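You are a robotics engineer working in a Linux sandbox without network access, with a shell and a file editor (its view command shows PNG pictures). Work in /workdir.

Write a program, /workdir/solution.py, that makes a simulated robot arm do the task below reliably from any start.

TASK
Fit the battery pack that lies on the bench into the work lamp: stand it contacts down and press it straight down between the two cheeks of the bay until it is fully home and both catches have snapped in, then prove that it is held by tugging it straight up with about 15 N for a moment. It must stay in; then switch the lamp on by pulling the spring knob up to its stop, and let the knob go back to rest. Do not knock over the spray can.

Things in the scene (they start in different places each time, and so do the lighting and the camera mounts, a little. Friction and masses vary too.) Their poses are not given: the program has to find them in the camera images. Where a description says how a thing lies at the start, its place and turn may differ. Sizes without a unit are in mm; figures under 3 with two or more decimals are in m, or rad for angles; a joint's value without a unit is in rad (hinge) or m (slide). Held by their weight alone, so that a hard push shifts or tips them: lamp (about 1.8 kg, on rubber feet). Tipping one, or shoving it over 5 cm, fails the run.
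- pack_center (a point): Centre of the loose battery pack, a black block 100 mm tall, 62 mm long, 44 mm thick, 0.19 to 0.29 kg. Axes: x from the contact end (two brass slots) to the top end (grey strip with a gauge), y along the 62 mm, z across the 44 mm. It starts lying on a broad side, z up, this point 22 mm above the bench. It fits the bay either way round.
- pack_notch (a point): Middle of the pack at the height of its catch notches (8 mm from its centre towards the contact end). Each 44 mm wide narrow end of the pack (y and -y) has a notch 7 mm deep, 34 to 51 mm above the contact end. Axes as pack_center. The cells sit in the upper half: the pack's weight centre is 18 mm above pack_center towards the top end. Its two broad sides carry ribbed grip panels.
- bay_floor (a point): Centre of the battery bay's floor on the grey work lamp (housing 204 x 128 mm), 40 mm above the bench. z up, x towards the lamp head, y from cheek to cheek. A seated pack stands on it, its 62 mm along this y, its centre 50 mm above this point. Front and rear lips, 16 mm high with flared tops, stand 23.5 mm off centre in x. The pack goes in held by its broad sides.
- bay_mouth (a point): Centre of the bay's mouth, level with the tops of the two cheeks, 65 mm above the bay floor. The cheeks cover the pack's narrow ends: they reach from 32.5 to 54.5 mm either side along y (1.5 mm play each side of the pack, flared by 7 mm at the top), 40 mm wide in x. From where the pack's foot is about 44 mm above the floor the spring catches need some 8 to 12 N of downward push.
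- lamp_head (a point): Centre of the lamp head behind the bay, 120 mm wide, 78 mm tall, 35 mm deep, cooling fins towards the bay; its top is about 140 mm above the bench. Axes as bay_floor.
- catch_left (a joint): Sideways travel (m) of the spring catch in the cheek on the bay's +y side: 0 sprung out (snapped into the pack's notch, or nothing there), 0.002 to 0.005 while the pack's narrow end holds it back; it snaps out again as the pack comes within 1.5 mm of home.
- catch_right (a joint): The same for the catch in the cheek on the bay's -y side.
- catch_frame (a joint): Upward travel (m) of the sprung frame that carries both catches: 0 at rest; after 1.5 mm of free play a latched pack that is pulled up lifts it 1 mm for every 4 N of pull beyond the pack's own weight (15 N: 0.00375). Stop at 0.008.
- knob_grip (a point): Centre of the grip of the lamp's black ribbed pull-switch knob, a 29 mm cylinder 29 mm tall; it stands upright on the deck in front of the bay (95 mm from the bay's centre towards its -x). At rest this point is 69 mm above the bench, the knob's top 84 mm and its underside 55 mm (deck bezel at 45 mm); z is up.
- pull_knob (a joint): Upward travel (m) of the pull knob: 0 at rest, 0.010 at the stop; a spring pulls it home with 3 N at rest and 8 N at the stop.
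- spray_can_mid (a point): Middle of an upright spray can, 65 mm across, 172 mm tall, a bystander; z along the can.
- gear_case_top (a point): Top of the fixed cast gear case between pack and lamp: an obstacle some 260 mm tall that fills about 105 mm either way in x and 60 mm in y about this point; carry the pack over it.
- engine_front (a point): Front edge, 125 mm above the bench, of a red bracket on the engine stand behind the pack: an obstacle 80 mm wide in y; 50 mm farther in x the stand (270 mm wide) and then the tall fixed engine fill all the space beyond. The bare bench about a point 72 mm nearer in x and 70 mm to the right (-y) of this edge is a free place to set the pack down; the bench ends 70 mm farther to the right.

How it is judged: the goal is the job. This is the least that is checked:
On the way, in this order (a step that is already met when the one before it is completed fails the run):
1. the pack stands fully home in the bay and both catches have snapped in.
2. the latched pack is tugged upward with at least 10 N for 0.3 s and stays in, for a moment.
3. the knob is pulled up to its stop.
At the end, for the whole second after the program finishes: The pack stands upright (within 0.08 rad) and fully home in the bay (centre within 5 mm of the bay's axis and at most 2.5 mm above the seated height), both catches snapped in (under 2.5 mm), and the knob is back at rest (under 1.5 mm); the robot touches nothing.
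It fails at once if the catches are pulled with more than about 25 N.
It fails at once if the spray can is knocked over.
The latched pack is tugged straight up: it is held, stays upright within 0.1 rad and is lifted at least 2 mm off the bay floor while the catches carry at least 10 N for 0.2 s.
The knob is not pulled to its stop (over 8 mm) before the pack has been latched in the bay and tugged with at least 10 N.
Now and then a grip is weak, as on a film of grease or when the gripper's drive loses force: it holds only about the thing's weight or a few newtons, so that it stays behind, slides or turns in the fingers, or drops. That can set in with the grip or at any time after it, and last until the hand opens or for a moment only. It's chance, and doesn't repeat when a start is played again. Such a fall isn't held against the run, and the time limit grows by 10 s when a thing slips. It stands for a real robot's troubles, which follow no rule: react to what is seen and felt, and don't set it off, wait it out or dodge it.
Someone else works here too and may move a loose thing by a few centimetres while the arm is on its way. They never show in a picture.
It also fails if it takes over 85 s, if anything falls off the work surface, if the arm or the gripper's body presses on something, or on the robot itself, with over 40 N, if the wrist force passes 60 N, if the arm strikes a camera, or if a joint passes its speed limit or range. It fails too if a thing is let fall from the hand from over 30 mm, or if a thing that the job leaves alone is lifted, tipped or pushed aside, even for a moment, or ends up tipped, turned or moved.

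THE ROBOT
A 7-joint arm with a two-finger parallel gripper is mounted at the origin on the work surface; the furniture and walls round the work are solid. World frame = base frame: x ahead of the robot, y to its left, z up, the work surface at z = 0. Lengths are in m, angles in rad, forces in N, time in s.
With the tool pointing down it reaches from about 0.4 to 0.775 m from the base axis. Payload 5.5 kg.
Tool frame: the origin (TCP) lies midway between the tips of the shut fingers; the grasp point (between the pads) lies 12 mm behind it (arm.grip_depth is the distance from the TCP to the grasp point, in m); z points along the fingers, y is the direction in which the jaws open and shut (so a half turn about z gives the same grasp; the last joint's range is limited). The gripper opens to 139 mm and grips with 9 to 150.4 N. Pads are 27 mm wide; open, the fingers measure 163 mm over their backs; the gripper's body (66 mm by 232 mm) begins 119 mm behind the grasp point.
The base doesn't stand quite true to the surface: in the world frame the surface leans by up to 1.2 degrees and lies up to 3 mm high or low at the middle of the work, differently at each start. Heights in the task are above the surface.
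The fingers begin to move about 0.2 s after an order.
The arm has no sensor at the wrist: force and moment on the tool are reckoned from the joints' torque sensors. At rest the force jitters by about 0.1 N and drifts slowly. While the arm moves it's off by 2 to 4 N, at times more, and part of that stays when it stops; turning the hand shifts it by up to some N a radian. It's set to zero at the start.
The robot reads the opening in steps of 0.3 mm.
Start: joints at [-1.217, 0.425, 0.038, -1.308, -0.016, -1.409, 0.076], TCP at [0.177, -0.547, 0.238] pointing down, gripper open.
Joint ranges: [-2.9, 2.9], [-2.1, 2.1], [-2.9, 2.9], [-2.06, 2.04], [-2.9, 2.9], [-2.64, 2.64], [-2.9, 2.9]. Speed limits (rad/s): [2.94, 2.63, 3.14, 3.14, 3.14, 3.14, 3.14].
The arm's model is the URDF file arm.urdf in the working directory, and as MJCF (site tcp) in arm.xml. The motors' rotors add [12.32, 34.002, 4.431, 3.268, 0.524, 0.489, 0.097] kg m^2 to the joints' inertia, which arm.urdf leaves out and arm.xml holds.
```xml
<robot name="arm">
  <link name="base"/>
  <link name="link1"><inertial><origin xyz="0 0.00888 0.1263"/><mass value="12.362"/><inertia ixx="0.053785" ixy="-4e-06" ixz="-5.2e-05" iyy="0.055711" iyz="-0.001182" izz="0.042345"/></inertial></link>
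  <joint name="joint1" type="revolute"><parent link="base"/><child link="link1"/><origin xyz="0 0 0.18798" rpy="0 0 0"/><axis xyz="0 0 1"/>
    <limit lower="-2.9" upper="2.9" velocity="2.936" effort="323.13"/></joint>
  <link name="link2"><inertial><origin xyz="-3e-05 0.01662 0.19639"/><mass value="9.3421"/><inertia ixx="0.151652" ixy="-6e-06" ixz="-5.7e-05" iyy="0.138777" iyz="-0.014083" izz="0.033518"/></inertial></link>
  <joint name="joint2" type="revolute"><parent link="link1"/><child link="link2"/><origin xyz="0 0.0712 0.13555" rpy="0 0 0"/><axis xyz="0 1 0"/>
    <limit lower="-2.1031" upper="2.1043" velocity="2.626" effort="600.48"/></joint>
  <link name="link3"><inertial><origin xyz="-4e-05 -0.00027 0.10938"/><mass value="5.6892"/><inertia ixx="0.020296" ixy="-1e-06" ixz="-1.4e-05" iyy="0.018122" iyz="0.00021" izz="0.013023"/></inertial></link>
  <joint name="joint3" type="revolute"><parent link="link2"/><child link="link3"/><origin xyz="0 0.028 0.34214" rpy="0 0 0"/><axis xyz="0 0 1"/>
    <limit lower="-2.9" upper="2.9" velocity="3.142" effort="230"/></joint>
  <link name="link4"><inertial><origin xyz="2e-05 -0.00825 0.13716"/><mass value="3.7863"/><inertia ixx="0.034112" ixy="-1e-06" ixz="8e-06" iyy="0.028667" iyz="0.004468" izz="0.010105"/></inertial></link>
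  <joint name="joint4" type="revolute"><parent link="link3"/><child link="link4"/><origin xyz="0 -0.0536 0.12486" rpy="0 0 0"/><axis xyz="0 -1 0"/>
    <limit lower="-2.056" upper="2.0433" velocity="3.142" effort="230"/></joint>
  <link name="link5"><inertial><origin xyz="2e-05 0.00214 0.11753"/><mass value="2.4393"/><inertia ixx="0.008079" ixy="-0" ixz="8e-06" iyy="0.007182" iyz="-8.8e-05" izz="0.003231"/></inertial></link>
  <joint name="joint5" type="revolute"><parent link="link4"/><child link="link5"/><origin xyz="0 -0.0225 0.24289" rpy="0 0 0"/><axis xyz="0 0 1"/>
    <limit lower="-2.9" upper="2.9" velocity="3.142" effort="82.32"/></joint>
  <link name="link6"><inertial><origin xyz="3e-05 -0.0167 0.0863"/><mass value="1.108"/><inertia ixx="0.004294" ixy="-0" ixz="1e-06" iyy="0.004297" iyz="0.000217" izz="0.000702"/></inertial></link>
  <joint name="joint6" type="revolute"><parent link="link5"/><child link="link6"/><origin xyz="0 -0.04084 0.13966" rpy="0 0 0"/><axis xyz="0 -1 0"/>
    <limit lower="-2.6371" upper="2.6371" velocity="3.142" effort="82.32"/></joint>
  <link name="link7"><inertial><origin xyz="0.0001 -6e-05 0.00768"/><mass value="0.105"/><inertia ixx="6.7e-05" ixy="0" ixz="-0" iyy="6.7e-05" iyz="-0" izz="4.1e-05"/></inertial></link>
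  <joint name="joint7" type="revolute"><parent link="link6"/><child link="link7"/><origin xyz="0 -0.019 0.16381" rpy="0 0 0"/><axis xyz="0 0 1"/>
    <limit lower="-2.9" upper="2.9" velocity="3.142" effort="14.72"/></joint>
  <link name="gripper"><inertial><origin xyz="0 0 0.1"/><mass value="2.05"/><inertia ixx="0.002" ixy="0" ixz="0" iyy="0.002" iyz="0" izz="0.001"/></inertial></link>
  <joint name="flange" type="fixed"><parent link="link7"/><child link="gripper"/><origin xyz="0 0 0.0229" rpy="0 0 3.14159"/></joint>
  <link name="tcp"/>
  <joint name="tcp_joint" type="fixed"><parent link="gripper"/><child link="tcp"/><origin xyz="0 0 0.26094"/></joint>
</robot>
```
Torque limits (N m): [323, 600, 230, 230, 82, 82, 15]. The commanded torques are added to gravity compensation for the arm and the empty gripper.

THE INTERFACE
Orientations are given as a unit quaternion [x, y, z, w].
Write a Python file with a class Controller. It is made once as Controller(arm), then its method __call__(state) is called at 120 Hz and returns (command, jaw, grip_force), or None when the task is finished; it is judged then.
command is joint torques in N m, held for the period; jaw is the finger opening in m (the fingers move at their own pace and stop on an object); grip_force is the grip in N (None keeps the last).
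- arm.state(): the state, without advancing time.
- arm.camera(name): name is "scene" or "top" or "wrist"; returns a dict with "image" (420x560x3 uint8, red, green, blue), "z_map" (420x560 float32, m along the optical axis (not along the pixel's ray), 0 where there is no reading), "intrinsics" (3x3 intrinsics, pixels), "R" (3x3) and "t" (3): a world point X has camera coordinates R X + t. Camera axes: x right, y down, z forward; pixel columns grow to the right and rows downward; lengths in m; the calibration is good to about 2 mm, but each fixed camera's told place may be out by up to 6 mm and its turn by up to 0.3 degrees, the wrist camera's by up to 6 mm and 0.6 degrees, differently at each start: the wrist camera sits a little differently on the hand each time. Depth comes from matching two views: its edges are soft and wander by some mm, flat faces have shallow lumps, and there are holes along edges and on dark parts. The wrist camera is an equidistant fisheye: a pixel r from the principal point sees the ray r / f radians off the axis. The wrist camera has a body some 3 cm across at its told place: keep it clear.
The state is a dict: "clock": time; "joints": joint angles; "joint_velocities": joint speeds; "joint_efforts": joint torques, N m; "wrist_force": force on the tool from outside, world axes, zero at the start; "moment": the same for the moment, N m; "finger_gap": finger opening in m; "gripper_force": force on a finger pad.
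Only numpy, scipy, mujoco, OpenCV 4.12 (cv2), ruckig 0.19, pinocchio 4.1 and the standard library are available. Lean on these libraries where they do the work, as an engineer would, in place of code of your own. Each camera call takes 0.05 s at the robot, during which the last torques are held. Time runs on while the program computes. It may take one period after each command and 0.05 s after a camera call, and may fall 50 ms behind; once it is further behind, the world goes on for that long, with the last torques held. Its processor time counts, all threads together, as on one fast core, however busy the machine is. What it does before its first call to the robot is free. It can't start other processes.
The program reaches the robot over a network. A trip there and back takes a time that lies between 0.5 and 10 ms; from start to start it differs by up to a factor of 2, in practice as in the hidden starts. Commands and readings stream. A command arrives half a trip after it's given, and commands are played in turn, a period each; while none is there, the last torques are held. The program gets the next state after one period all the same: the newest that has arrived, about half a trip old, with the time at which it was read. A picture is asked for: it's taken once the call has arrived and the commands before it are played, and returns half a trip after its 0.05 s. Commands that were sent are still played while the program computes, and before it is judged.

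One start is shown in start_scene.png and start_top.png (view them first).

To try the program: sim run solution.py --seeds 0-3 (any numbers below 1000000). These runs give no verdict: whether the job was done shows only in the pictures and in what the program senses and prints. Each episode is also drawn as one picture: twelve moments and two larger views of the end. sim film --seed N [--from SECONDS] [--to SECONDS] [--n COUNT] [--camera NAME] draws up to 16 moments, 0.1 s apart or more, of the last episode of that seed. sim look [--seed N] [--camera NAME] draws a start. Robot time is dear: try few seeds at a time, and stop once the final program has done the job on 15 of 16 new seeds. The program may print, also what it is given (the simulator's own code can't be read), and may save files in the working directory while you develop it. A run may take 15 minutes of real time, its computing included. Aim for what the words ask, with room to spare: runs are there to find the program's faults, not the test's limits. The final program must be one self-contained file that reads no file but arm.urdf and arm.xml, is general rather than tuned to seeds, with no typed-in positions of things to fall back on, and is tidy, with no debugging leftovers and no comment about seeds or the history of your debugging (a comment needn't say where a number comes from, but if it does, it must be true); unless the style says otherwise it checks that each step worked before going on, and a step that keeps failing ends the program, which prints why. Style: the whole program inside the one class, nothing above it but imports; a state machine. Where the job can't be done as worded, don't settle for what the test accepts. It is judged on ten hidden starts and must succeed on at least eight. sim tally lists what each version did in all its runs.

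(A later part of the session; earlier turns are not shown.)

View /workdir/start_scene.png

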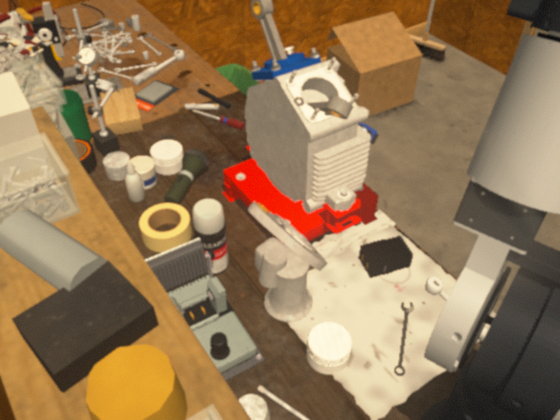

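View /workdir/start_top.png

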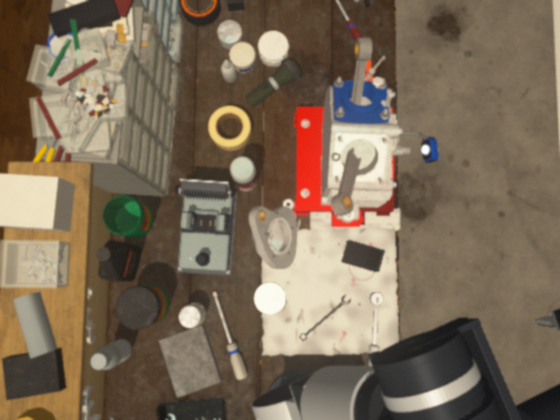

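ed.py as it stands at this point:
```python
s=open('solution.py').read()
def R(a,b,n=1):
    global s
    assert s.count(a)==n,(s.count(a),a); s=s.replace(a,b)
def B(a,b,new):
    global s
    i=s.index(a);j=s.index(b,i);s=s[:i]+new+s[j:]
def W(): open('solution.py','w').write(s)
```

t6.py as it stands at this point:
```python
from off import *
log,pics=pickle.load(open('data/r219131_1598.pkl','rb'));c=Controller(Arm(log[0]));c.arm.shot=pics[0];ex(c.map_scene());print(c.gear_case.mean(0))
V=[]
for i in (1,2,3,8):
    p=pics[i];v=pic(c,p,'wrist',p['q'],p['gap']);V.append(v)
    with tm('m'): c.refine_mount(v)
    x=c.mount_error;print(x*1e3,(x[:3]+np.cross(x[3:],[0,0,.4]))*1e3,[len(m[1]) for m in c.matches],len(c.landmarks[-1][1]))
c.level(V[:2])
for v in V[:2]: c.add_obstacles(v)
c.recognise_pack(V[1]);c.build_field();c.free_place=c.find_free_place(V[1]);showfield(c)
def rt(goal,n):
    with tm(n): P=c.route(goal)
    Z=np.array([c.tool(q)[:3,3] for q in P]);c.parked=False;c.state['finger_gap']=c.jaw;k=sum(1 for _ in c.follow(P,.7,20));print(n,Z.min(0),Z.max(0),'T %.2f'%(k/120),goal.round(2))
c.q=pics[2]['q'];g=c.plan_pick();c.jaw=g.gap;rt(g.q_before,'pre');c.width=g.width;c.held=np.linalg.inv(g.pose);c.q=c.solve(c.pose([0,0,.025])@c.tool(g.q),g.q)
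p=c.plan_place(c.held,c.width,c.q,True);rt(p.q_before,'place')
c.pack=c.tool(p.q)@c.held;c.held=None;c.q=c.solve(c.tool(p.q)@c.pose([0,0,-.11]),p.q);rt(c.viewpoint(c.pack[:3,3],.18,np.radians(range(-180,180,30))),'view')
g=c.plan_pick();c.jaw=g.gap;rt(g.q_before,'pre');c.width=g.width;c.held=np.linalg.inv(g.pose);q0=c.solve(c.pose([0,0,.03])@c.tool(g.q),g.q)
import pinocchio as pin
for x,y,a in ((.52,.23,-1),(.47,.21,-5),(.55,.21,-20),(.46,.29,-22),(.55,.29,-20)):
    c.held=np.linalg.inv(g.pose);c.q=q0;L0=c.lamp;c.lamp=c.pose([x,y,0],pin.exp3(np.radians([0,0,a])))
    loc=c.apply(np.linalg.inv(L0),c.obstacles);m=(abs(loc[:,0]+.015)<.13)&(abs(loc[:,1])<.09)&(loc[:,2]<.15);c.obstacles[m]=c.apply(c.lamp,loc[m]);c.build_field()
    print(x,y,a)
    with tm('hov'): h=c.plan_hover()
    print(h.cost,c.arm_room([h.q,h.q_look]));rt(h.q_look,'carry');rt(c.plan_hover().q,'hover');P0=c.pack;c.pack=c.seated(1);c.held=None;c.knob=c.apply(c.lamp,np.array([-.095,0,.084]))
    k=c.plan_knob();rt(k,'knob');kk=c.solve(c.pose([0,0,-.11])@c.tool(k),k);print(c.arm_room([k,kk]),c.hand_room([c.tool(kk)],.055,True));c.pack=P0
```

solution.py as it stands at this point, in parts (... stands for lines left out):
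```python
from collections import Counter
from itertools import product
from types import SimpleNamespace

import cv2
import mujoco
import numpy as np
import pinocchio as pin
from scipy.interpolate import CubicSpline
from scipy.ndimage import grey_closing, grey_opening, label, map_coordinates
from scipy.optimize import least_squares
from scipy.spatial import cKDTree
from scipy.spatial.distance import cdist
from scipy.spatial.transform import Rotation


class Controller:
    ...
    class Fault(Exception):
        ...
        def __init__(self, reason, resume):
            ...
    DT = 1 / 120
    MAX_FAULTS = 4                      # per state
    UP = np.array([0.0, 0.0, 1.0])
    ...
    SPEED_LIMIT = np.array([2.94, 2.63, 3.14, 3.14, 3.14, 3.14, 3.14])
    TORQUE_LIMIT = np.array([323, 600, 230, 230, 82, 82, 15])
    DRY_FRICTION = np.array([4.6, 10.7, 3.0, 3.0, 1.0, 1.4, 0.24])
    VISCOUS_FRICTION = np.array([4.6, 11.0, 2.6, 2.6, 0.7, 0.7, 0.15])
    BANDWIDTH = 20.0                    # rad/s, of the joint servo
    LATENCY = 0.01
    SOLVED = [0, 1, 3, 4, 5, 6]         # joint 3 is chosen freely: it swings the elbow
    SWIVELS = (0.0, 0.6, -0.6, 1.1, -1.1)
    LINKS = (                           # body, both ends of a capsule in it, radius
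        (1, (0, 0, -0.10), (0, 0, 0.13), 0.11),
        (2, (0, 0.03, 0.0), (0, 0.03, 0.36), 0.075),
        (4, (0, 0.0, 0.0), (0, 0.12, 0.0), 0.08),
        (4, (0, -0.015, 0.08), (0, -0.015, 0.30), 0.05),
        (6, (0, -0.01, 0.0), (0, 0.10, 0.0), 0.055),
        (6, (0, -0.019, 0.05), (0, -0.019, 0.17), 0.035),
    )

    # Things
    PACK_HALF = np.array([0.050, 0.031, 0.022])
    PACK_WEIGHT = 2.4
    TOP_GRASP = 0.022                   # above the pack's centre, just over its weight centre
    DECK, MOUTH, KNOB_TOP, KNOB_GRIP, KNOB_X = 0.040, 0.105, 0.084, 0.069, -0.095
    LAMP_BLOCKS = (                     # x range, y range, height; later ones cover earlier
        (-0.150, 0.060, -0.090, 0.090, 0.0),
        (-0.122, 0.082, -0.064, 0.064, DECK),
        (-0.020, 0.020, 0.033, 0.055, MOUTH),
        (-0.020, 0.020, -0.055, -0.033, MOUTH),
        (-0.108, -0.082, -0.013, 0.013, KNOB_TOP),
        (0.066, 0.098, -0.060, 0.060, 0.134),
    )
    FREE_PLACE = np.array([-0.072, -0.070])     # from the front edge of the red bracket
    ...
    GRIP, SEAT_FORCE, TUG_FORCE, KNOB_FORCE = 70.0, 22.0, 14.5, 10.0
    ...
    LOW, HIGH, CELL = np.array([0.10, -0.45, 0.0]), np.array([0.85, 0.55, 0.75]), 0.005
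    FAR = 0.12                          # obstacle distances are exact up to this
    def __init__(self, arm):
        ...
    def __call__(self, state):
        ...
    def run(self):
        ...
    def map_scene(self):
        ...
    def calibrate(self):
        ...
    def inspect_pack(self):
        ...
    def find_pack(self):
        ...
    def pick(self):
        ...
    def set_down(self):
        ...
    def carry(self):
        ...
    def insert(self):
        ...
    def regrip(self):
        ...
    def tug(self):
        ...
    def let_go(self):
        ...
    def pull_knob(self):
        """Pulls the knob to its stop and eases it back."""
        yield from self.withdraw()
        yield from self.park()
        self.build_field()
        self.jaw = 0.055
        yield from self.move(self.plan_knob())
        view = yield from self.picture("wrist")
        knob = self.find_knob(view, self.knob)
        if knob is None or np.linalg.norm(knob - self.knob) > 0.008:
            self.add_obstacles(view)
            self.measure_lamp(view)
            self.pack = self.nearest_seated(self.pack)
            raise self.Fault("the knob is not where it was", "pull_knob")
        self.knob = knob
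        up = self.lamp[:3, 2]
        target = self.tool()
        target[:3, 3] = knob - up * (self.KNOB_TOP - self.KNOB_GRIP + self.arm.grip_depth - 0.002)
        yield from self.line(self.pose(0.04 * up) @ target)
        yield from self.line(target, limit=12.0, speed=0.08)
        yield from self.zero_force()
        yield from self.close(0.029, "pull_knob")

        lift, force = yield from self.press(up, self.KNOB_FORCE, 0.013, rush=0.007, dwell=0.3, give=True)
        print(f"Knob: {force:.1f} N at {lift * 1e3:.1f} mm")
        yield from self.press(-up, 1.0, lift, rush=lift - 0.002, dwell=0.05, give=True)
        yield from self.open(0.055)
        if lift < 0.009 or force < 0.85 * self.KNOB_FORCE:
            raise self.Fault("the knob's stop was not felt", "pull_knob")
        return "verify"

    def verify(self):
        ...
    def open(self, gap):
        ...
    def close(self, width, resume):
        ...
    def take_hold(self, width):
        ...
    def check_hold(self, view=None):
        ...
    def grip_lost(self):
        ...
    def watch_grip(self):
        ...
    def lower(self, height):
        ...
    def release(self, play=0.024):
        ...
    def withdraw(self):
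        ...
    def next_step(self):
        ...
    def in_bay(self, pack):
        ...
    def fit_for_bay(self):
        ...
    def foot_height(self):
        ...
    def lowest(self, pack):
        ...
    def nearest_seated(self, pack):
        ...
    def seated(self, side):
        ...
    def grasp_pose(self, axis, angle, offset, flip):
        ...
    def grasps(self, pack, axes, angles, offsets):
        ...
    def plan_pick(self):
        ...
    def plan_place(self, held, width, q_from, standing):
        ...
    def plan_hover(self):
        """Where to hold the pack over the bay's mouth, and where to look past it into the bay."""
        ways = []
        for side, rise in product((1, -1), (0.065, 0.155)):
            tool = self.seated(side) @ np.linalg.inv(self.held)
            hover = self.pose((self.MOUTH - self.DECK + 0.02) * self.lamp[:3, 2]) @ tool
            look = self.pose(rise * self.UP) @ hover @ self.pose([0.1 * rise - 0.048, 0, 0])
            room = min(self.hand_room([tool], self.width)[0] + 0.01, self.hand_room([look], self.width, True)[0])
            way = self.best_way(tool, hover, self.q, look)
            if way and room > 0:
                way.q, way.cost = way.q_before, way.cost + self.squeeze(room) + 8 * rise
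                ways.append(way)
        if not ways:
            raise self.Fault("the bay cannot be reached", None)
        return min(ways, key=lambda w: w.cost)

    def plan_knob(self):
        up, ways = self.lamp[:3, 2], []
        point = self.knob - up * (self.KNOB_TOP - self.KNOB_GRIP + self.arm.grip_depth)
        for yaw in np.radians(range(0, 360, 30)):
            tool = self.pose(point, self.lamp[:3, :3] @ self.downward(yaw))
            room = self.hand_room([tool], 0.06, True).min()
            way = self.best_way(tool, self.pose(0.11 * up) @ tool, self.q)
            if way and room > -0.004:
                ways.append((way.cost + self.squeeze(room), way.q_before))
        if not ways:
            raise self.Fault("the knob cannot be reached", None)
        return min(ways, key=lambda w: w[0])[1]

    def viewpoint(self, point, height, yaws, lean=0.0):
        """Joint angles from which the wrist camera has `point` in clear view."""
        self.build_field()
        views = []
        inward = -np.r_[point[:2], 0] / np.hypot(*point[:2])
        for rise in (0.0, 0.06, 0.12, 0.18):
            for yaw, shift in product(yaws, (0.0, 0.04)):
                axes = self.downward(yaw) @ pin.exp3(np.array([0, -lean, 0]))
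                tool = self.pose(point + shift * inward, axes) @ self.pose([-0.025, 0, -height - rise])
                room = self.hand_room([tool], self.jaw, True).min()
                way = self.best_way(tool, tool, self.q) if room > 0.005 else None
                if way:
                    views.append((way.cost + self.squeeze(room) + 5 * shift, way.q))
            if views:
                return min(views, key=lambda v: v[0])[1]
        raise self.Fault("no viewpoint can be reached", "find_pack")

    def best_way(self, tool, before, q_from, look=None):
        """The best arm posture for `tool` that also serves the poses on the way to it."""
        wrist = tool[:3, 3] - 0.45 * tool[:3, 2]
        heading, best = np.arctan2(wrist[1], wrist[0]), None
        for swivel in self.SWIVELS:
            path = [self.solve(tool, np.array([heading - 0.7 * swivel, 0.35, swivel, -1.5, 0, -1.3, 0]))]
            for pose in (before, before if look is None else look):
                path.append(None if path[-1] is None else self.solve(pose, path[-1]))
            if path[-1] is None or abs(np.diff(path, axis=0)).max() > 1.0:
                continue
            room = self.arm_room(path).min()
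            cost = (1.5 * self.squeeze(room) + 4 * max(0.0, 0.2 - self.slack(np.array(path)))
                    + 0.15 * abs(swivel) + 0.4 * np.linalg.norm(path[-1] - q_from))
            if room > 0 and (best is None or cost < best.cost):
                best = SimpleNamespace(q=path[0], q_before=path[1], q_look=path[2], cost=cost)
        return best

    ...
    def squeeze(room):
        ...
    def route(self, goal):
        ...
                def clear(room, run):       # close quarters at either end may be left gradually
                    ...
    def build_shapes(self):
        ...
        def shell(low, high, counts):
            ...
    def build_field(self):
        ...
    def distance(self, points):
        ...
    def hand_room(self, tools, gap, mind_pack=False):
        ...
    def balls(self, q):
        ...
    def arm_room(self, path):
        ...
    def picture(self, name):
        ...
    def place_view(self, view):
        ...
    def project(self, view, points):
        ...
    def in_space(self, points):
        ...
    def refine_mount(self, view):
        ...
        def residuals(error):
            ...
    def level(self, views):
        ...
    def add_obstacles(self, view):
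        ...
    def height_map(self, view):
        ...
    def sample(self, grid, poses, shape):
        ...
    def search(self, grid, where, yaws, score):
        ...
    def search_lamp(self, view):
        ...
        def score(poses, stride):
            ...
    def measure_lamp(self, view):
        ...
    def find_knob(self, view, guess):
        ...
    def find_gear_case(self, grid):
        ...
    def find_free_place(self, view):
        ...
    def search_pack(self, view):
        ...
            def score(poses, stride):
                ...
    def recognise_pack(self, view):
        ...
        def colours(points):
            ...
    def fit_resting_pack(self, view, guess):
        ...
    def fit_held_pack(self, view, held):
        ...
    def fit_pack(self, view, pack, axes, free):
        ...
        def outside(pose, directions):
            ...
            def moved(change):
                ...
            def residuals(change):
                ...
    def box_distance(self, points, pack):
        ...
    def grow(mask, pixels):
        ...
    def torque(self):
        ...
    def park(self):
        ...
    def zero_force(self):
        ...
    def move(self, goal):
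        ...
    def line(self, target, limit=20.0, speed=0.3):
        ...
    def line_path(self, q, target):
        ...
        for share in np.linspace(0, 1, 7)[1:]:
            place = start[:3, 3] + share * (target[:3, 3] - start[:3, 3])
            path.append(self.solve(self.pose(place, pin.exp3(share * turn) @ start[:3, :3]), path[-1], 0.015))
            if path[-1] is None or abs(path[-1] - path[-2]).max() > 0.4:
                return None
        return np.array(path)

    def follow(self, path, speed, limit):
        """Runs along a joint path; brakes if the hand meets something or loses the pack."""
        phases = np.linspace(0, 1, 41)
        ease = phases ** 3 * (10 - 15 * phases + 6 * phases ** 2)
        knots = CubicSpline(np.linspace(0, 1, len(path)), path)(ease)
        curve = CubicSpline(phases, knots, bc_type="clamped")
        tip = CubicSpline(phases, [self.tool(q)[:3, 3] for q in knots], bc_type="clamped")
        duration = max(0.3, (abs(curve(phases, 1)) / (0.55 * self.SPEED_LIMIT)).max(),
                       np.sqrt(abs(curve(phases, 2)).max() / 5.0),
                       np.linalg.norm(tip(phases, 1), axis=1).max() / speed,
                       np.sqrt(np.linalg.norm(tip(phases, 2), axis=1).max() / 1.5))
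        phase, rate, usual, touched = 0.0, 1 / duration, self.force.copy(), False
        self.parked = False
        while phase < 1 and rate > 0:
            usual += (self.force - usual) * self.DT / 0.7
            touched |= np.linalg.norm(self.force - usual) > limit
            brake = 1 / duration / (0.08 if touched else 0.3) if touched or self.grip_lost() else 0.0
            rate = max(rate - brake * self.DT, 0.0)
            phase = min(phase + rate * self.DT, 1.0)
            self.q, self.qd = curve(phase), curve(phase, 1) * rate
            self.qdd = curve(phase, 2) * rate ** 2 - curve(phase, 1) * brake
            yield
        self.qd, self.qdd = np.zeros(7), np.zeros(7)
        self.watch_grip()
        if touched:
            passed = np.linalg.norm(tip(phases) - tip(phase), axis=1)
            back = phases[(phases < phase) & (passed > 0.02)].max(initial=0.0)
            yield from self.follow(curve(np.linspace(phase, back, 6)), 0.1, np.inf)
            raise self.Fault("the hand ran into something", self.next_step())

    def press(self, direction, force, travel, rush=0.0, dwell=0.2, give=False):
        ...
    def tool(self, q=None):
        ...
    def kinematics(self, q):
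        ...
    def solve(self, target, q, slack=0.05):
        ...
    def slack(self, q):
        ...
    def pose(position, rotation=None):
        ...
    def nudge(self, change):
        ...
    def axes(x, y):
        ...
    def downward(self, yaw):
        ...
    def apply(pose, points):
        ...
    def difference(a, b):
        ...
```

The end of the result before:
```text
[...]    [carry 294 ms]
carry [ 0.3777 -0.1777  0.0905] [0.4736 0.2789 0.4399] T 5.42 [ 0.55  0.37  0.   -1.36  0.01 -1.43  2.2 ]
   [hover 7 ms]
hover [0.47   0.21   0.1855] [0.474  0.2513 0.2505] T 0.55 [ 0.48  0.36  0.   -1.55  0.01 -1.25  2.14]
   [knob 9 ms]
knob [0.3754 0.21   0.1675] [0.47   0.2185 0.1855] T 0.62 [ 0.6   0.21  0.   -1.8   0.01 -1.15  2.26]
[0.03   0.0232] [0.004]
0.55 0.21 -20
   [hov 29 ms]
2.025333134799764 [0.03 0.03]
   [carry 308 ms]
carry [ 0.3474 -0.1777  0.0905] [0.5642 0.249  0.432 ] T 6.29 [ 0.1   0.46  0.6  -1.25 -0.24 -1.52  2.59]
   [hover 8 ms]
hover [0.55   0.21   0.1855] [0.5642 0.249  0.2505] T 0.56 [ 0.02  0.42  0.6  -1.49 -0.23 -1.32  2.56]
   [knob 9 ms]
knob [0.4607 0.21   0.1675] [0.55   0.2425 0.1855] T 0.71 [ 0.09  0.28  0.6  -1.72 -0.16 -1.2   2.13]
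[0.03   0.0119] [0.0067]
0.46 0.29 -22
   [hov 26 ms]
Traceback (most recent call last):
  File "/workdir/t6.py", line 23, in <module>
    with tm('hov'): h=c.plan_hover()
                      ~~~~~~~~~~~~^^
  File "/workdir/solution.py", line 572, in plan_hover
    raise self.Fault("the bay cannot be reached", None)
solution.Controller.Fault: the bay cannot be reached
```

```bash
cd /workdir; python - <<'E'
from ed import *
B("    def follow(","        phase, rate, usual",'''    def schedule(self, path, speed):
        """Times a joint path within the limits; returns it over a phase 0..1, and its duration."""
        knots = np.linspace(0, 1, len(path))
        curve = CubicSpline(knots, np.c_[path, [self.tool(q)[:3, 3] for q in path]])

        def time_needed(spline, at):
            slope, bend = spline(at, 1), spline(at, 2)
            return np.max([(abs(slope[:, :7]) / (0.7 * self.SPEED_LIMIT)).max(1),
                           np.sqrt(abs(bend[:, :7]).max(1) / 6.0),
                           np.linalg.norm(slope[:, 7:], axis=1) / speed,
                           np.sqrt(np.linalg.norm(bend[:, 7:], axis=1) / 1.8)], axis=0)

        fine, phases = np.linspace(0, 1, 201), np.linspace(0, 1, 41)
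        cruise = cumulative_trapezoid(gaussian_filter1d(time_needed(curve, fine), 12) + 1e-3, initial=0)
        plans = []
        for ramp in (0.5, 0.35, 0.2):
            pace = np.sin(np.pi / 2 * np.minimum(np.minimum(phases, 1 - phases) / ramp, 1)) ** 1.3
            gone = cumulative_trapezoid(pace, initial=0)
            timed = CubicSpline(phases, curve(CubicSpline(cruise / cruise[-1], fine)(gone / gone[-1])), bc_type="clamped")
            plans.append((timed, max(0.3, time_needed(timed, phases).max())))
        return min(plans, key=lambda plan: plan[1])

    def follow(self, path, speed, limit):
        """Runs along a joint path; brakes if the hand meets something or loses the pack."""
        curve, duration = self.schedule(path, speed)
''')
R("""            self.q, self.qd = curve(phase), curve(phase, 1) * rate
            self.qdd = curve(phase, 2) * rate ** 2 - curve(phase, 1) * brake
""","""            self.q, slope, bend = (curve(phase, order)[:7] for order in range(3))
            self.qd, self.qdd = slope * rate, bend * rate ** 2 - slope * brake
""")
R("""            passed = np.linalg.norm(tip(phases) - tip(phase), axis=1)
            back = phases[(phases < phase) & (passed > 0.02)].max(initial=0.0)
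            yield from self.follow(curve(np.linspace(phase, back, 6)), 0.1, np.inf)
""","""            passed = np.linspace(0, phase, 50)
            back = passed[np.linalg.norm((curve(passed) - curve(phase))[:, 7:], axis=1) > 0.02].max(initial=0.0)
            yield from self.follow(curve(np.linspace(phase, back, 6))[:, :7], 0.1, np.inf)
""")
R("from scipy.interpolate","from scipy.integrate import cumulative_trapezoid\nfrom scipy.interpolate")
R("import grey_closing","import gaussian_filter1d, grey_closing")
W()
E
python - <<'E'
s=open('t6.py').read()
s=s.replace("for x,y,a in","O=c.obstacles.copy();L0=c.lamp\nfor x,y,a in").replace("L0=c.lamp;c.lamp=","c.obstacles=O.copy();c.lamp=").replace("(.55,.29,-20))","(.55,.29,-20),(.46,.32,0),(.45,.18,0))")
s=s.replace("    with tm('hov'): h=c.plan_hover()\n","""    try: h=c.plan_hover()
    except c.Fault:
        showfield(c)
        for side in (1,-1):
            T=c.seated(side)@np.linalg.inv(c.held);print(c.hand_room([T,c.pose([0,0,.15])@T@c.pose([-.042,0,0])],.044))
            for sw in (-1.1,-.6,0,.6,1.1,1.5):
                q=c.solve(T,np.array([.5-.7*sw,.35,sw,-1.5,0,-1.3,0]));print(side,sw,q,q is not None and c.arm_room([q]))
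        continue
""")
open('t6.py','w').write(s)
E
OMP_NUM_THREADS=1 python t6.py | grep -v '^   \['
```

```text
[0.436 0.086 0.26 ]
[0. 0. 0. 0. 0. 0.] [0. 0. 0.] [] 344
[ 4.7815 -1.8526 -0.1689  3.6397  2.5961  0.6198] [ 5.8199 -3.3084 -0.1689] [47] 239
[ 5.0776 -2.2302  0.5769  3.2997  1.3795  2.6377] [ 5.6294 -3.55    0.5769] [47, 46, 20] 587
[ 5.0396 -2.2213  0.6561  3.2303  1.3425  4.689 ] [ 5.5766 -3.5134  0.6561] [47, 46, 20, 23, 50, 27] 272
pre [ 0.3669 -0.2018  0.098 ] [ 0.3862 -0.1298  0.2162] T 1.42 [-0.97  0.48  0.   -1.77  0.56 -1.24 -2.29]
place [ 0.3779 -0.1732  0.0411] [ 0.4058 -0.152   0.1061] T 2.21 [-0.88  0.94  0.   -1.23  0.55 -1.77  0.58]
view [ 0.3756 -0.2633  0.1335] [ 0.4057 -0.1777  0.23  ] T 0.90 [-0.34  0.12  0.   -1.73 -0.01 -1.3  -0.34]
pre [ 0.3756 -0.1777  0.1605] [ 0.4006 -0.1671  0.23  ] T 0.71 [ 0.13  0.41 -0.6  -1.66  0.24 -1.16 -0.53]
0.52 0.23 -1
2.028804710465555 [0.03 0.03]
carry [ 0.3463 -0.1777  0.0905] [0.5207 0.2715 0.4326] T 2.67 [ 0.14  0.39  0.6  -1.36 -0.21 -1.48  2.31]
hover [0.52   0.23   0.1855] [0.5222 0.2715 0.2505] T 0.47 [ 0.05  0.37  0.6  -1.55 -0.21 -1.3   2.27]
knob [0.425  0.23   0.1675] [0.52   0.2342 0.1855] T 0.52 [ 0.08  0.21  0.6  -1.82 -0.12 -1.17  2.31]
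[0.03   0.0286] [0.0045]
0.47 0.21 -5
1.9011650446525974 [0.03 0.03]
carry [ 0.3777 -0.1777  0.0905] [0.4736 0.2789 0.4399] T 2.65 [ 0.55  0.37  0.   -1.36  0.01 -1.43  2.2 ]
hover [0.47   0.21   0.1855] [0.474  0.2513 0.2505] T 0.47 [ 0.48  0.36  0.   -1.55  0.01 -1.25  2.14]
knob [0.3754 0.21   0.1675] [0.47   0.2185 0.1855] T 0.52 [ 0.6   0.21  0.   -1.8   0.01 -1.15  2.26]
[0.03   0.0232] [0.004]
0.55 0.21 -20
2.025333134799764 [0.03 0.03]
carry [ 0.3474 -0.1777  0.0905] [0.5642 0.249  0.432 ] T 2.73 [ 0.1   0.46  0.6  -1.25 -0.24 -1.52  2.59]
hover [0.55   0.21   0.1855] [0.5642 0.249  0.2505] T 0.47 [ 0.02  0.42  0.6  -1.49 -0.23 -1.32  2.56]
knob [0.4607 0.21   0.1675] [0.55   0.2425 0.1855] T 0.60 [ 0.09  0.28  0.6  -1.72 -0.16 -1.2   2.13]
[0.03   0.0119] [0.0067]
0.46 0.29 -22
[ 0.0187 -0.012 ]
1 -1.1 [ 1.1155  0.985  -1.1    -1.3274  0.8665 -1.3525  1.9745] [-0.075]
1 -0.6 [ 0.974   0.6992 -0.6    -1.4279  0.4142 -1.1583  2.2654] [-0.0495]
1 0 [ 0.6221  0.4858  0.     -1.5957  0.0089 -1.0758  2.5726] [-0.0428]
1 0.6 [ 0.1818  0.396   0.6    -1.7665 -0.2397 -1.0701  2.8196] [-0.0265]
1 1.1 None False
1 1.5 None False
[0.0148 0.0538]
-1 -1.1 [ 1.1155  0.985  -1.1    -1.3274  0.8665 -1.3525 -1.1671] [-0.075]
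-1 -0.6 [ 0.974   0.6992 -0.6    -1.4279  0.4142 -1.1583 -0.8762] [-0.0495]
-1 0 [ 0.6221  0.4858  0.     -1.5957  0.0089 -1.0758 -0.569 ] [-0.0428]
-1 0.6 [ 0.1818  0.396   0.6    -1.7665 -0.2397 -1.0701 -0.322 ] [-0.0265]
-1 1.1 [-0.1787  0.413   1.1    -1.8839 -0.3978 -1.1087 -0.1118] [-0.0049]
-1 1.5 [-0.4149  0.5386  1.5    -1.9534 -0.5619 -1.2162  0.1082] [0.0204]
0.55 0.29 -20
[ 0.0196 -0.0072]
1 -1.1 [ 0.9244  1.0939 -1.1    -1.0695  0.9229 -1.455   1.9362] [-0.09]
1 -0.6 [ 0.8233  0.8473 -0.6    -1.1646  0.4624 -1.2766  2.1663] [-0.051]
1 0 [ 0.5386  0.6388  0.     -1.3367  0.007  -1.1825  2.4557] [-0.0456]
1 0.6 [ 0.1499  0.5542  0.6    -1.5214 -0.3174 -1.1822  2.7252] [-0.0297]
1 1.1 None False
1 1.5 None False
[-0.012   0.0309]
-1 -1.1 [ 0.9244  1.0939 -1.1    -1.0695  0.9229 -1.455  -1.2054] [-0.09]
-1 -0.6 [ 0.8233  0.8473 -0.6    -1.1646  0.4624 -1.2766 -0.9753] [-0.051]
-1 0 [ 0.5386  0.6388  0.     -1.3367  0.007  -1.1825 -0.6859] [-0.0456]
-1 0.6 [ 0.1499  0.5542  0.6    -1.5214 -0.3174 -1.1822 -0.4164] [-0.0297]
-1 1.1 [-0.173   0.5991  1.1    -1.6505 -0.545  -1.2555 -0.1826] [-0.0074]
-1 1.5 [-0.3699  0.7622  1.5    -1.7233 -0.7562 -1.4201  0.0318] [0.0159]
0.46 0.32 0
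[ 0.005 -0.012]
1 -1.1 [ 1.1366  1.0082 -1.1    -1.2759  0.8795 -1.3746  1.6473] [-0.075]
1 -0.6 [ 1.0034  0.7298 -0.6    -1.3753  0.4259 -1.182   1.9256] [-0.0641]
1 0 [ 0.665   0.5168  0.     -1.5442  0.0096 -1.096   2.2314] [-0.0518]
1 0.6 [ 0.2347  0.4285  0.6    -1.718  -0.2558 -1.0913  2.4855] [-0.0467]
1 1.1 [-0.1183  0.4527  1.1    -1.8379 -0.43   -1.1375  2.7037] [-0.0265]
1 1.5 None False
[-0.012  0.03 ]
-1 -1.1 [ 1.1366  1.0082 -1.1    -1.2759  0.8795 -1.3746 -1.4943] [-0.075]
-1 -0.6 [ 1.0034  0.7298 -0.6    -1.3753  0.4259 -1.182  -1.216 ] [-0.0641]
-1 0 [ 0.665   0.5167  0.     -1.5442  0.0096 -1.096  -0.9102] [-0.0518]
-1 0.6 [ 0.2347  0.4285  0.6    -1.718  -0.2558 -1.0913 -0.6561] [-0.0467]
-1 1.1 [-0.1183  0.4527  1.1    -1.8379 -0.43   -1.1375 -0.4379] [-0.0265]
-1 1.5 [-0.3457  0.5897  1.5    -1.9084 -0.6064 -1.2595 -0.2151] [-0.0014]
0.45 0.18 0
[-0.01    0.0605]
1 -1.1 [ 1.0202  0.8967 -1.1    -1.5021  0.8157 -1.2714  1.3836] [-0.0585]
1 -0.6 [ 0.8493  0.5886 -0.6    -1.6058  0.3668 -1.0797  1.7177] [0.03]
1 0 [ 0.4506  0.3769  0.     -1.7685  0.0059 -1.013   2.0182] [0.03]
1 0.6 [-0.0233  0.2801  0.6    -1.9284 -0.178  -1.0038  2.2279] [0.03]
1 1.1 None False
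1 1.5 None False
[-0.01  -0.003]
-1 -1.1 [ 1.0202  0.8967 -1.1    -1.5021  0.8157 -1.2714 -1.758 ] [-0.0585]
-1 -0.6 [ 0.8493  0.5886 -0.6    -1.6058  0.3668 -1.0797 -1.4238] [0.03]
-1 0 [ 0.4506  0.3769  0.     -1.7685  0.0059 -1.013  -1.1234] [0.03]
-1 0.6 [-0.0233  0.2801  0.6    -1.9284 -0.178  -1.0038 -0.9137] [0.03]
-1 1.1 None False
-1 1.5 None False
```

```bash
cd /workdir; python - <<'E'
from ed import *
R("(0.0, 0.6, -0.6, 1.1, -1.1)","(0.0, 0.35, 0.6, 0.85, 1.1, 1.4, 1.7, -0.5, -1.0)")
R("""        (6, (0, -0.01, 0.0), (0, 0.10, 0.0), 0.055),
""","""        (5, (0, 0.0, 0.04), (0, 0.05, 0.11), 0.04),
        (6, (0, -0.01, 0.0), (0, 0.095, 0.0), 0.05),
""")
R("        for yaw in np.radians(range(0, 360, 30)):\n            tool = self.pose(point, self.lamp[:3, :3] @ self.downward(yaw))\n","        for yaw, lean in product(np.radians(range(0, 360, 30)), (0.0, 0.2, -0.2)):\n            axes = self.lamp[:3, :3] @ self.downward(yaw) @ pin.exp3(np.array([0, lean, 0]))\n            tool = self.on_knob(axes)\n")
R("""        up, ways = self.lamp[:3, 2], []
        point = self.knob - up * (self.KNOB_TOP - self.KNOB_GRIP + self.arm.grip_depth)
""","""        \"\"\"Joint angles over the knob; the hand may lean about its jaws' axis to keep the wrist clear.\"\"\"
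        ways = []
""")
R("""            way = self.best_way(tool, self.pose(0.11 * up) @ tool, self.q)
            if way and room > -0.004:
                ways.append((way.cost + self.squeeze(room), way.q_before))
""","""            way = self.best_way(tool, self.pose(0.11 * self.UP) @ tool, self.q) if room > 0 else None
            if way:
                ways.append((way.cost + self.squeeze(room) + 2 * abs(lean), way.q_before))
""")
R("    def viewpoint(","""    def on_knob(self, axes):
        grip = self.knob - (self.KNOB_TOP - self.KNOB_GRIP - 0.003) * self.UP
        return self.pose(grip + self.arm.grip_depth * axes[:, 2], axes)

    def viewpoint(""")
R("""        target = self.tool()
        target[:3, 3] = knob - up * (self.KNOB_TOP - self.KNOB_GRIP + self.arm.grip_depth - 0.002)
""","""        target = self.on_knob(self.tool()[:3, :3])
""")
R("            if room > 0 and (best is None","            if room > -0.004 and (best is None")
R("if way and room > 0:\n                way.q,","if way and room > -0.004:\n                way.q,")
R("min(self.hand_room([tool], self.width)[0] + 0.01, self","min(self.hand_room([tool], self.width)[0], self")
W()
E
cat > t7.py <<'E'
exec(open('t6.py').read().split("import pinocchio")[0].replace("print(","(lambda *a:0)("))
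import pinocchio as pin
O=c.obstacles.copy();L0=c.lamp;P0=c.pack
for a in (0,-22):
  for x in (.44,.48,.52,.56):
    for y in (.19,.21,.24,.26,.28,.30,.32):
        c.held=np.linalg.inv(g.pose);c.q=q0;c.pack=P0;c.obstacles=O.copy();c.lamp=c.pose([x,y,0],pin.exp3(np.radians([0,0,a])))
        loc=c.apply(np.linalg.inv(L0),c.obstacles);m=(abs(loc[:,0]+.015)<.13)&(abs(loc[:,1])<.085)&(loc[:,2]<.15)&(c.box_distance(c.obstacles,c.pose([.436,.086,.1]))>-1)&(c.obstacles[:,1]>.145);c.obstacles[m]=c.apply(c.lamp,loc[m]);c.build_field()
        o='%d %.2f %.2f '%(a,x,y)
        try:
            h=c.plan_hover();qs=c.solve(c.pose([0,0,-.085])@c.tool(h.q),h.q);o+='bay sw %.2f q7 %.2f arm %.3f hand %.3f'%(h.q[2],h.q[6],c.arm_room([h.q,h.q_look,qs]).min(),c.hand_room([c.tool(qs)],.044)[0])
            t=time.process_time();P=c.route(h.q_look);o+=' route %.2fs zmax %.2f T %.1f'%(time.process_time()-t,max(c.tool(q)[2,3] for q in P),c.schedule(P,.7)[1]);c.q=h.q
        except c.Fault as f: o+=str(f)
        c.pack=c.seated(1);c.held=None;c.knob=c.apply(c.lamp,np.array([-.095,0,.084]))
        try:
            t=time.process_time();k=c.plan_knob();t=time.process_time()-t;kk=c.solve(c.pose([0,0,-.11])@c.tool(k),k);o+=' | knob %.2fs sw %.2f q7 %.2f z %s arm %.3f hand %.3f'%(t,k[2],k[6],c.tool(k)[:2,2].round(2),c.arm_room([k,kk]).min(),c.hand_room([c.tool(kk)],.055,True)[0]);c.route(k)
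        except c.Fault as f: o+=' | '+str(f)
        print(o)
E
OMP_NUM_THREADS=1 python t7.py | grep -v '^   \['
```

```text
0 0.44 0.19 bay sw 0.00 q7 2.05 arm 0.030 hand -0.000 route 0.26s zmax 0.38 T 2.2 | knob 0.04s sw -0.50 q7 2.03 z [ 0. -0.] arm 0.030 hand -0.000
0 0.44 0.21 bay sw 0.00 q7 2.08 arm 0.030 hand 0.020 route 0.27s zmax 0.42 T 2.6 | knob 0.05s sw -0.50 q7 2.06 z [ 0. -0.] arm 0.028 hand 0.005
0 0.44 0.24 bay sw 0.60 q7 -0.85 arm 0.024 hand 0.020 route 0.23s zmax 0.44 T 2.3 | knob 0.08s sw -0.50 q7 -1.27 z [0.  0.2] arm 0.030 hand 0.004
0 0.44 0.26 bay sw 1.10 q7 -0.68 arm 0.028 hand 0.020 route 0.21s zmax 0.44 T 2.4 | knob 0.10s sw 0.00 q7 -1.66 z [-0.1   0.17] arm 0.030 hand 0.007
0 0.44 0.28 bay sw 1.40 q7 -0.52 arm 0.029 hand 0.020 route 0.29s zmax 0.46 T 2.5 | knob 0.09s sw 0.00 q7 -1.63 z [-0.1   0.17] arm 0.030 hand 0.007
0 0.44 0.30 bay sw 1.40 q7 -0.46 arm 0.015 hand 0.008 route 0.30s zmax 0.46 T 2.5 | knob 0.09s sw 0.35 q7 -1.51 z [-0.1   0.17] arm 0.027 hand 0.007
0 0.44 0.32 the bay cannot be reached | knob 0.05s sw 0.00 q7 -0.99 z [0.  0.2] arm 0.011 hand 0.005
0 0.48 0.19 bay sw 0.00 q7 2.01 arm 0.030 hand -0.000 route 0.23s zmax 0.39 T 2.5 | knob 0.03s sw -0.50 q7 1.95 z [ 0. -0.] arm 0.030 hand -0.000
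0 0.48 0.21 bay sw 0.00 q7 2.04 arm 0.030 hand 0.020 route 0.24s zmax 0.38 T 2.2 | knob 0.05s sw -0.50 q7 1.98 z [ 0. -0.] arm 0.026 hand 0.005
0 0.48 0.24 bay sw 0.85 q7 -0.79 arm 0.028 hand 0.020 route 0.29s zmax 0.44 T 2.4 | knob 0.07s sw 0.35 q7 -1.39 z [0. 0.] arm 0.023 hand 0.007
0 0.48 0.26 bay sw 1.10 q7 -0.66 arm 0.022 hand 0.020 route 0.26s zmax 0.48 T 2.6 | knob 0.08s sw -0.50 q7 -1.32 z [0.  0.2] arm 0.030 hand 0.004
0 0.48 0.28 bay sw 1.40 q7 -0.49 arm 0.022 hand 0.020 route 0.28s zmax 0.48 T 2.6 | knob 0.09s sw 0.00 q7 -1.66 z [-0.1   0.17] arm 0.030 hand 0.007
0 0.48 0.30 bay sw 1.70 q7 -0.26 arm 0.029 hand 0.006 route 0.27s zmax 0.47 T 2.7 | knob 0.09s sw 0.60 q7 -1.48 z [-0.1   0.17] arm 0.029 hand 0.007
0 0.48 0.32 the bay cannot be reached | knob 0.06s sw 0.35 q7 -0.96 z [0.  0.2] arm 0.020 hand 0.005
0 0.52 0.19 bay sw 0.00 q7 1.98 arm 0.030 hand -0.000 route 0.26s zmax 0.42 T 2.5 | knob 0.04s sw 0.00 q7 2.06 z [0. 0.] arm 0.030 hand -0.000
0 0.52 0.21 bay sw 0.00 q7 2.01 arm 0.030 hand 0.020 route 0.28s zmax 0.42 T 2.5 | knob 0.04s sw 0.00 q7 2.10 z [0. 0.] arm 0.030 hand 0.005
0 0.52 0.24 bay sw 0.85 q7 -0.79 arm 0.030 hand 0.020 route 0.31s zmax 0.43 T 2.4 | knob 0.07s sw 0.60 q7 -0.84 z [ 0. -0.] arm 0.029 hand 0.005
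0 0.52 0.26 bay sw 1.10 q7 -0.66 arm 0.026 hand 0.020 route 0.36s zmax 0.45 T 2.5 | knob 0.14s sw 0.00 q7 -1.20 z [0.  0.2] arm 0.030 hand 0.005
0 0.52 0.28 bay sw 1.40 q7 -0.48 arm 0.024 hand 0.013 route 0.34s zmax 0.49 T 2.7 | knob 0.10s sw 0.00 q7 -1.16 z [0.  0.2] arm 0.030 hand 0.005
0 0.52 0.30 bay sw 1.70 q7 -0.27 arm 0.026 hand 0.003 route 0.34s zmax 0.48 T 2.8 | knob 0.09s sw 0.60 q7 -1.48 z [-0.1   0.17] arm 0.026 hand 0.007
0 0.52 0.32 the bay cannot be reached | knob 0.06s sw 0.60 q7 -0.92 z [0.  0.2] arm 0.026 hand 0.005
0 0.56 0.19 bay sw 0.00 q7 1.95 arm 0.030 hand -0.000 route 0.57s zmax 0.40 T 2.2 | knob 0.04s sw 0.00 q7 2.02 z [0. 0.] arm 0.030 hand -0.000
0 0.56 0.21 bay sw 0.35 q7 2.11 arm 0.030 hand 0.020 route 0.38s zmax 0.44 T 2.7 | knob 0.04s sw 0.35 q7 2.17 z [0. 0.] arm 0.030 hand 0.005
0 0.56 0.24 bay sw 0.85 q7 -0.80 arm 0.030 hand 0.020 route 0.34s zmax 0.43 T 2.4 | knob 0.10s sw 0.60 q7 -0.85 z [-0.  0.] arm 0.022 hand 0.005
0 0.56 0.26 bay sw 1.10 q7 -0.66 arm 0.023 hand 0.017 route 0.33s zmax 0.40 T 1.8 | knob 0.10s sw 1.10 q7 -1.18 z [-0. -0.] arm 0.029 hand 0.007
0 0.56 0.28 bay sw 1.40 q7 -0.49 arm 0.023 hand -0.002 route 0.38s zmax 0.47 T 2.8 | knob 0.07s sw 1.40 q7 -0.48 z [-0. -0.] arm 0.030 hand 0.005
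0 0.56 0.30 the bay cannot be reached | knob 0.07s sw 0.00 q7 -1.16 z [0.  0.2] arm 0.027 hand 0.005
0 0.56 0.32 the bay cannot be reached | knob 0.04s sw 0.60 q7 -0.93 z [0.  0.2] arm 0.020 hand 0.005
-22 0.44 0.19 the bay cannot be reached | knob 0.07s sw 0.00 q7 -1.07 z [0. 0.] arm 0.024 hand 0.008
-22 0.44 0.21 the bay cannot be reached | knob 0.08s sw -0.50 q7 -1.44 z [-0.03  0.2 ] arm 0.030 hand 0.008
-22 0.44 0.24 bay sw 0.60 q7 -0.47 arm 0.024 hand 0.009 route 0.43s zmax 0.42 T 2.0 | knob 0.08s sw -0.50 q7 -1.39 z [-0.03  0.2 ] arm 0.030 hand 0.008
-22 0.44 0.26 bay sw 1.10 q7 -0.29 arm 0.028 hand 0.019 route 0.22s zmax 0.44 T 2.4 | knob 0.07s sw -0.50 q7 -1.36 z [-0.03  0.2 ] arm 0.025 hand 0.008
-22 0.44 0.28 bay sw 1.40 q7 -0.14 arm 0.029 hand 0.019 route 0.28s zmax 0.47 T 2.5 | knob 0.05s sw 0.00 q7 -1.17 z [-0.03  0.2 ] arm 0.015 hand 0.008
-22 0.44 0.30 bay sw 1.40 q7 -0.08 arm 0.015 hand 0.005 route 0.27s zmax 0.46 T 2.5 | knob 0.04s sw 0.00 q7 -1.13 z [-0.03  0.2 ] arm -0.003 hand 0.008
-22 0.44 0.32 the bay cannot be reached | the knob cannot be reached
-22 0.48 0.19 the bay cannot be reached | knob 0.06s sw 0.00 q7 -1.12 z [0. 0.] arm 0.026 hand 0.008
-22 0.48 0.21 bay sw 0.00 q7 -0.71 arm 0.030 hand -0.004 route 0.21s zmax 0.36 T 1.3 | knob 0.08s sw -0.50 q7 -1.51 z [-0.03  0.2 ] arm 0.030 hand 0.008
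-22 0.48 0.24 bay sw 0.85 q7 -0.40 arm 0.028 hand 0.019 route 0.36s zmax 0.46 T 2.5 | knob 0.09s sw 0.00 q7 -1.29 z [-0.03  0.2 ] arm 0.030 hand 0.008
-22 0.48 0.26 bay sw 1.10 q7 -0.28 arm 0.022 hand 0.019 route 0.26s zmax 0.46 T 2.5 | knob 0.10s sw 0.00 q7 -1.25 z [-0.03  0.2 ] arm 0.029 hand 0.008
-22 0.48 0.28 bay sw 1.40 q7 -0.11 arm 0.022 hand 0.019 route 0.26s zmax 0.46 T 2.5 | knob 0.05s sw 0.35 q7 -1.13 z [-0.03  0.2 ] arm 0.022 hand 0.008
-22 0.48 0.30 bay sw 1.70 q7 0.12 arm 0.029 hand 0.004 route 0.34s zmax 0.47 T 2.7 | knob 0.04s sw 0.60 q7 -1.03 z [-0.03  0.2 ] arm 0.014 hand 0.008
-22 0.48 0.32 the bay cannot be reached | knob 0.02s sw 0.60 q7 2.16 z [-0.03  0.2 ] arm -0.004 hand 0.007
-22 0.52 0.19 the bay cannot be reached | knob 0.05s sw 0.35 q7 -1.07 z [0. 0.] arm 0.030 hand 0.008
-22 0.52 0.21 bay sw 0.00 q7 -0.74 arm 0.030 hand 0.008 route 0.34s zmax 0.36 T 1.4 | knob 0.08s sw 0.60 q7 -0.97 z [ 0. -0.] arm 0.023 hand 0.008
-22 0.52 0.24 bay sw 0.60 q7 -0.49 arm 0.024 hand 0.019 route 0.30s zmax 0.46 T 2.5 | knob 0.09s sw 0.00 q7 -1.32 z [-0.03  0.2 ] arm 0.030 hand 0.008
-22 0.52 0.26 bay sw 1.10 q7 -0.27 arm 0.026 hand 0.019 route 0.30s zmax 0.45 T 2.5 | knob 0.08s sw 0.35 q7 -1.19 z [-0.03  0.2 ] arm 0.030 hand 0.008
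-22 0.52 0.28 bay sw 1.40 q7 -0.10 arm 0.024 hand 0.008 route 0.26s zmax 0.47 T 2.6 | knob 0.05s sw 0.60 q7 -1.08 z [-0.03  0.2 ] arm 0.023 hand 0.008
-22 0.52 0.30 the bay cannot be reached | knob 0.04s sw 0.85 q7 -0.97 z [-0.03  0.2 ] arm 0.019 hand 0.002
-22 0.52 0.32 the bay cannot be reached | the knob cannot be reached
-22 0.56 0.19 bay sw 0.00 q7 -0.80 arm 0.030 hand 0.004 route 0.39s zmax 0.38 T 1.4 | knob 0.08s sw 0.35 q7 -1.09 z [0. 0.] arm 0.025 hand 0.008
-22 0.56 0.21 bay sw 0.35 q7 2.50 arm 0.030 hand 0.019 route 0.40s zmax 0.44 T 2.7 | knob 0.10s sw 0.85 q7 2.24 z [-0. -0.] arm 0.027 hand 0.008
-22 0.56 0.24 bay sw 0.85 q7 -0.41 arm 0.030 hand 0.019 route 0.57s zmax 0.46 T 2.5 | knob 0.13s sw 0.35 q7 -1.24 z [-0.03  0.2 ] arm 0.030 hand 0.008
-22 0.56 0.26 bay sw 1.10 q7 -0.28 arm 0.023 hand 0.015 route 0.38s zmax 0.45 T 2.5 | knob 0.07s sw 0.60 q7 -1.12 z [-0.03  0.2 ] arm 0.030 hand 0.008
-22 0.56 0.28 the bay cannot be reached | knob 0.04s sw 0.60 q7 -1.08 z [-0.03  0.2 ] arm 0.025 hand 0.008
-22 0.56 0.30 the bay cannot be reached | knob 0.03s sw 0.85 q7 -0.39 z [0.07 0.18] arm 0.022 hand 0.002
-22 0.56 0.32 the bay cannot be reached | the knob cannot be reached
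```

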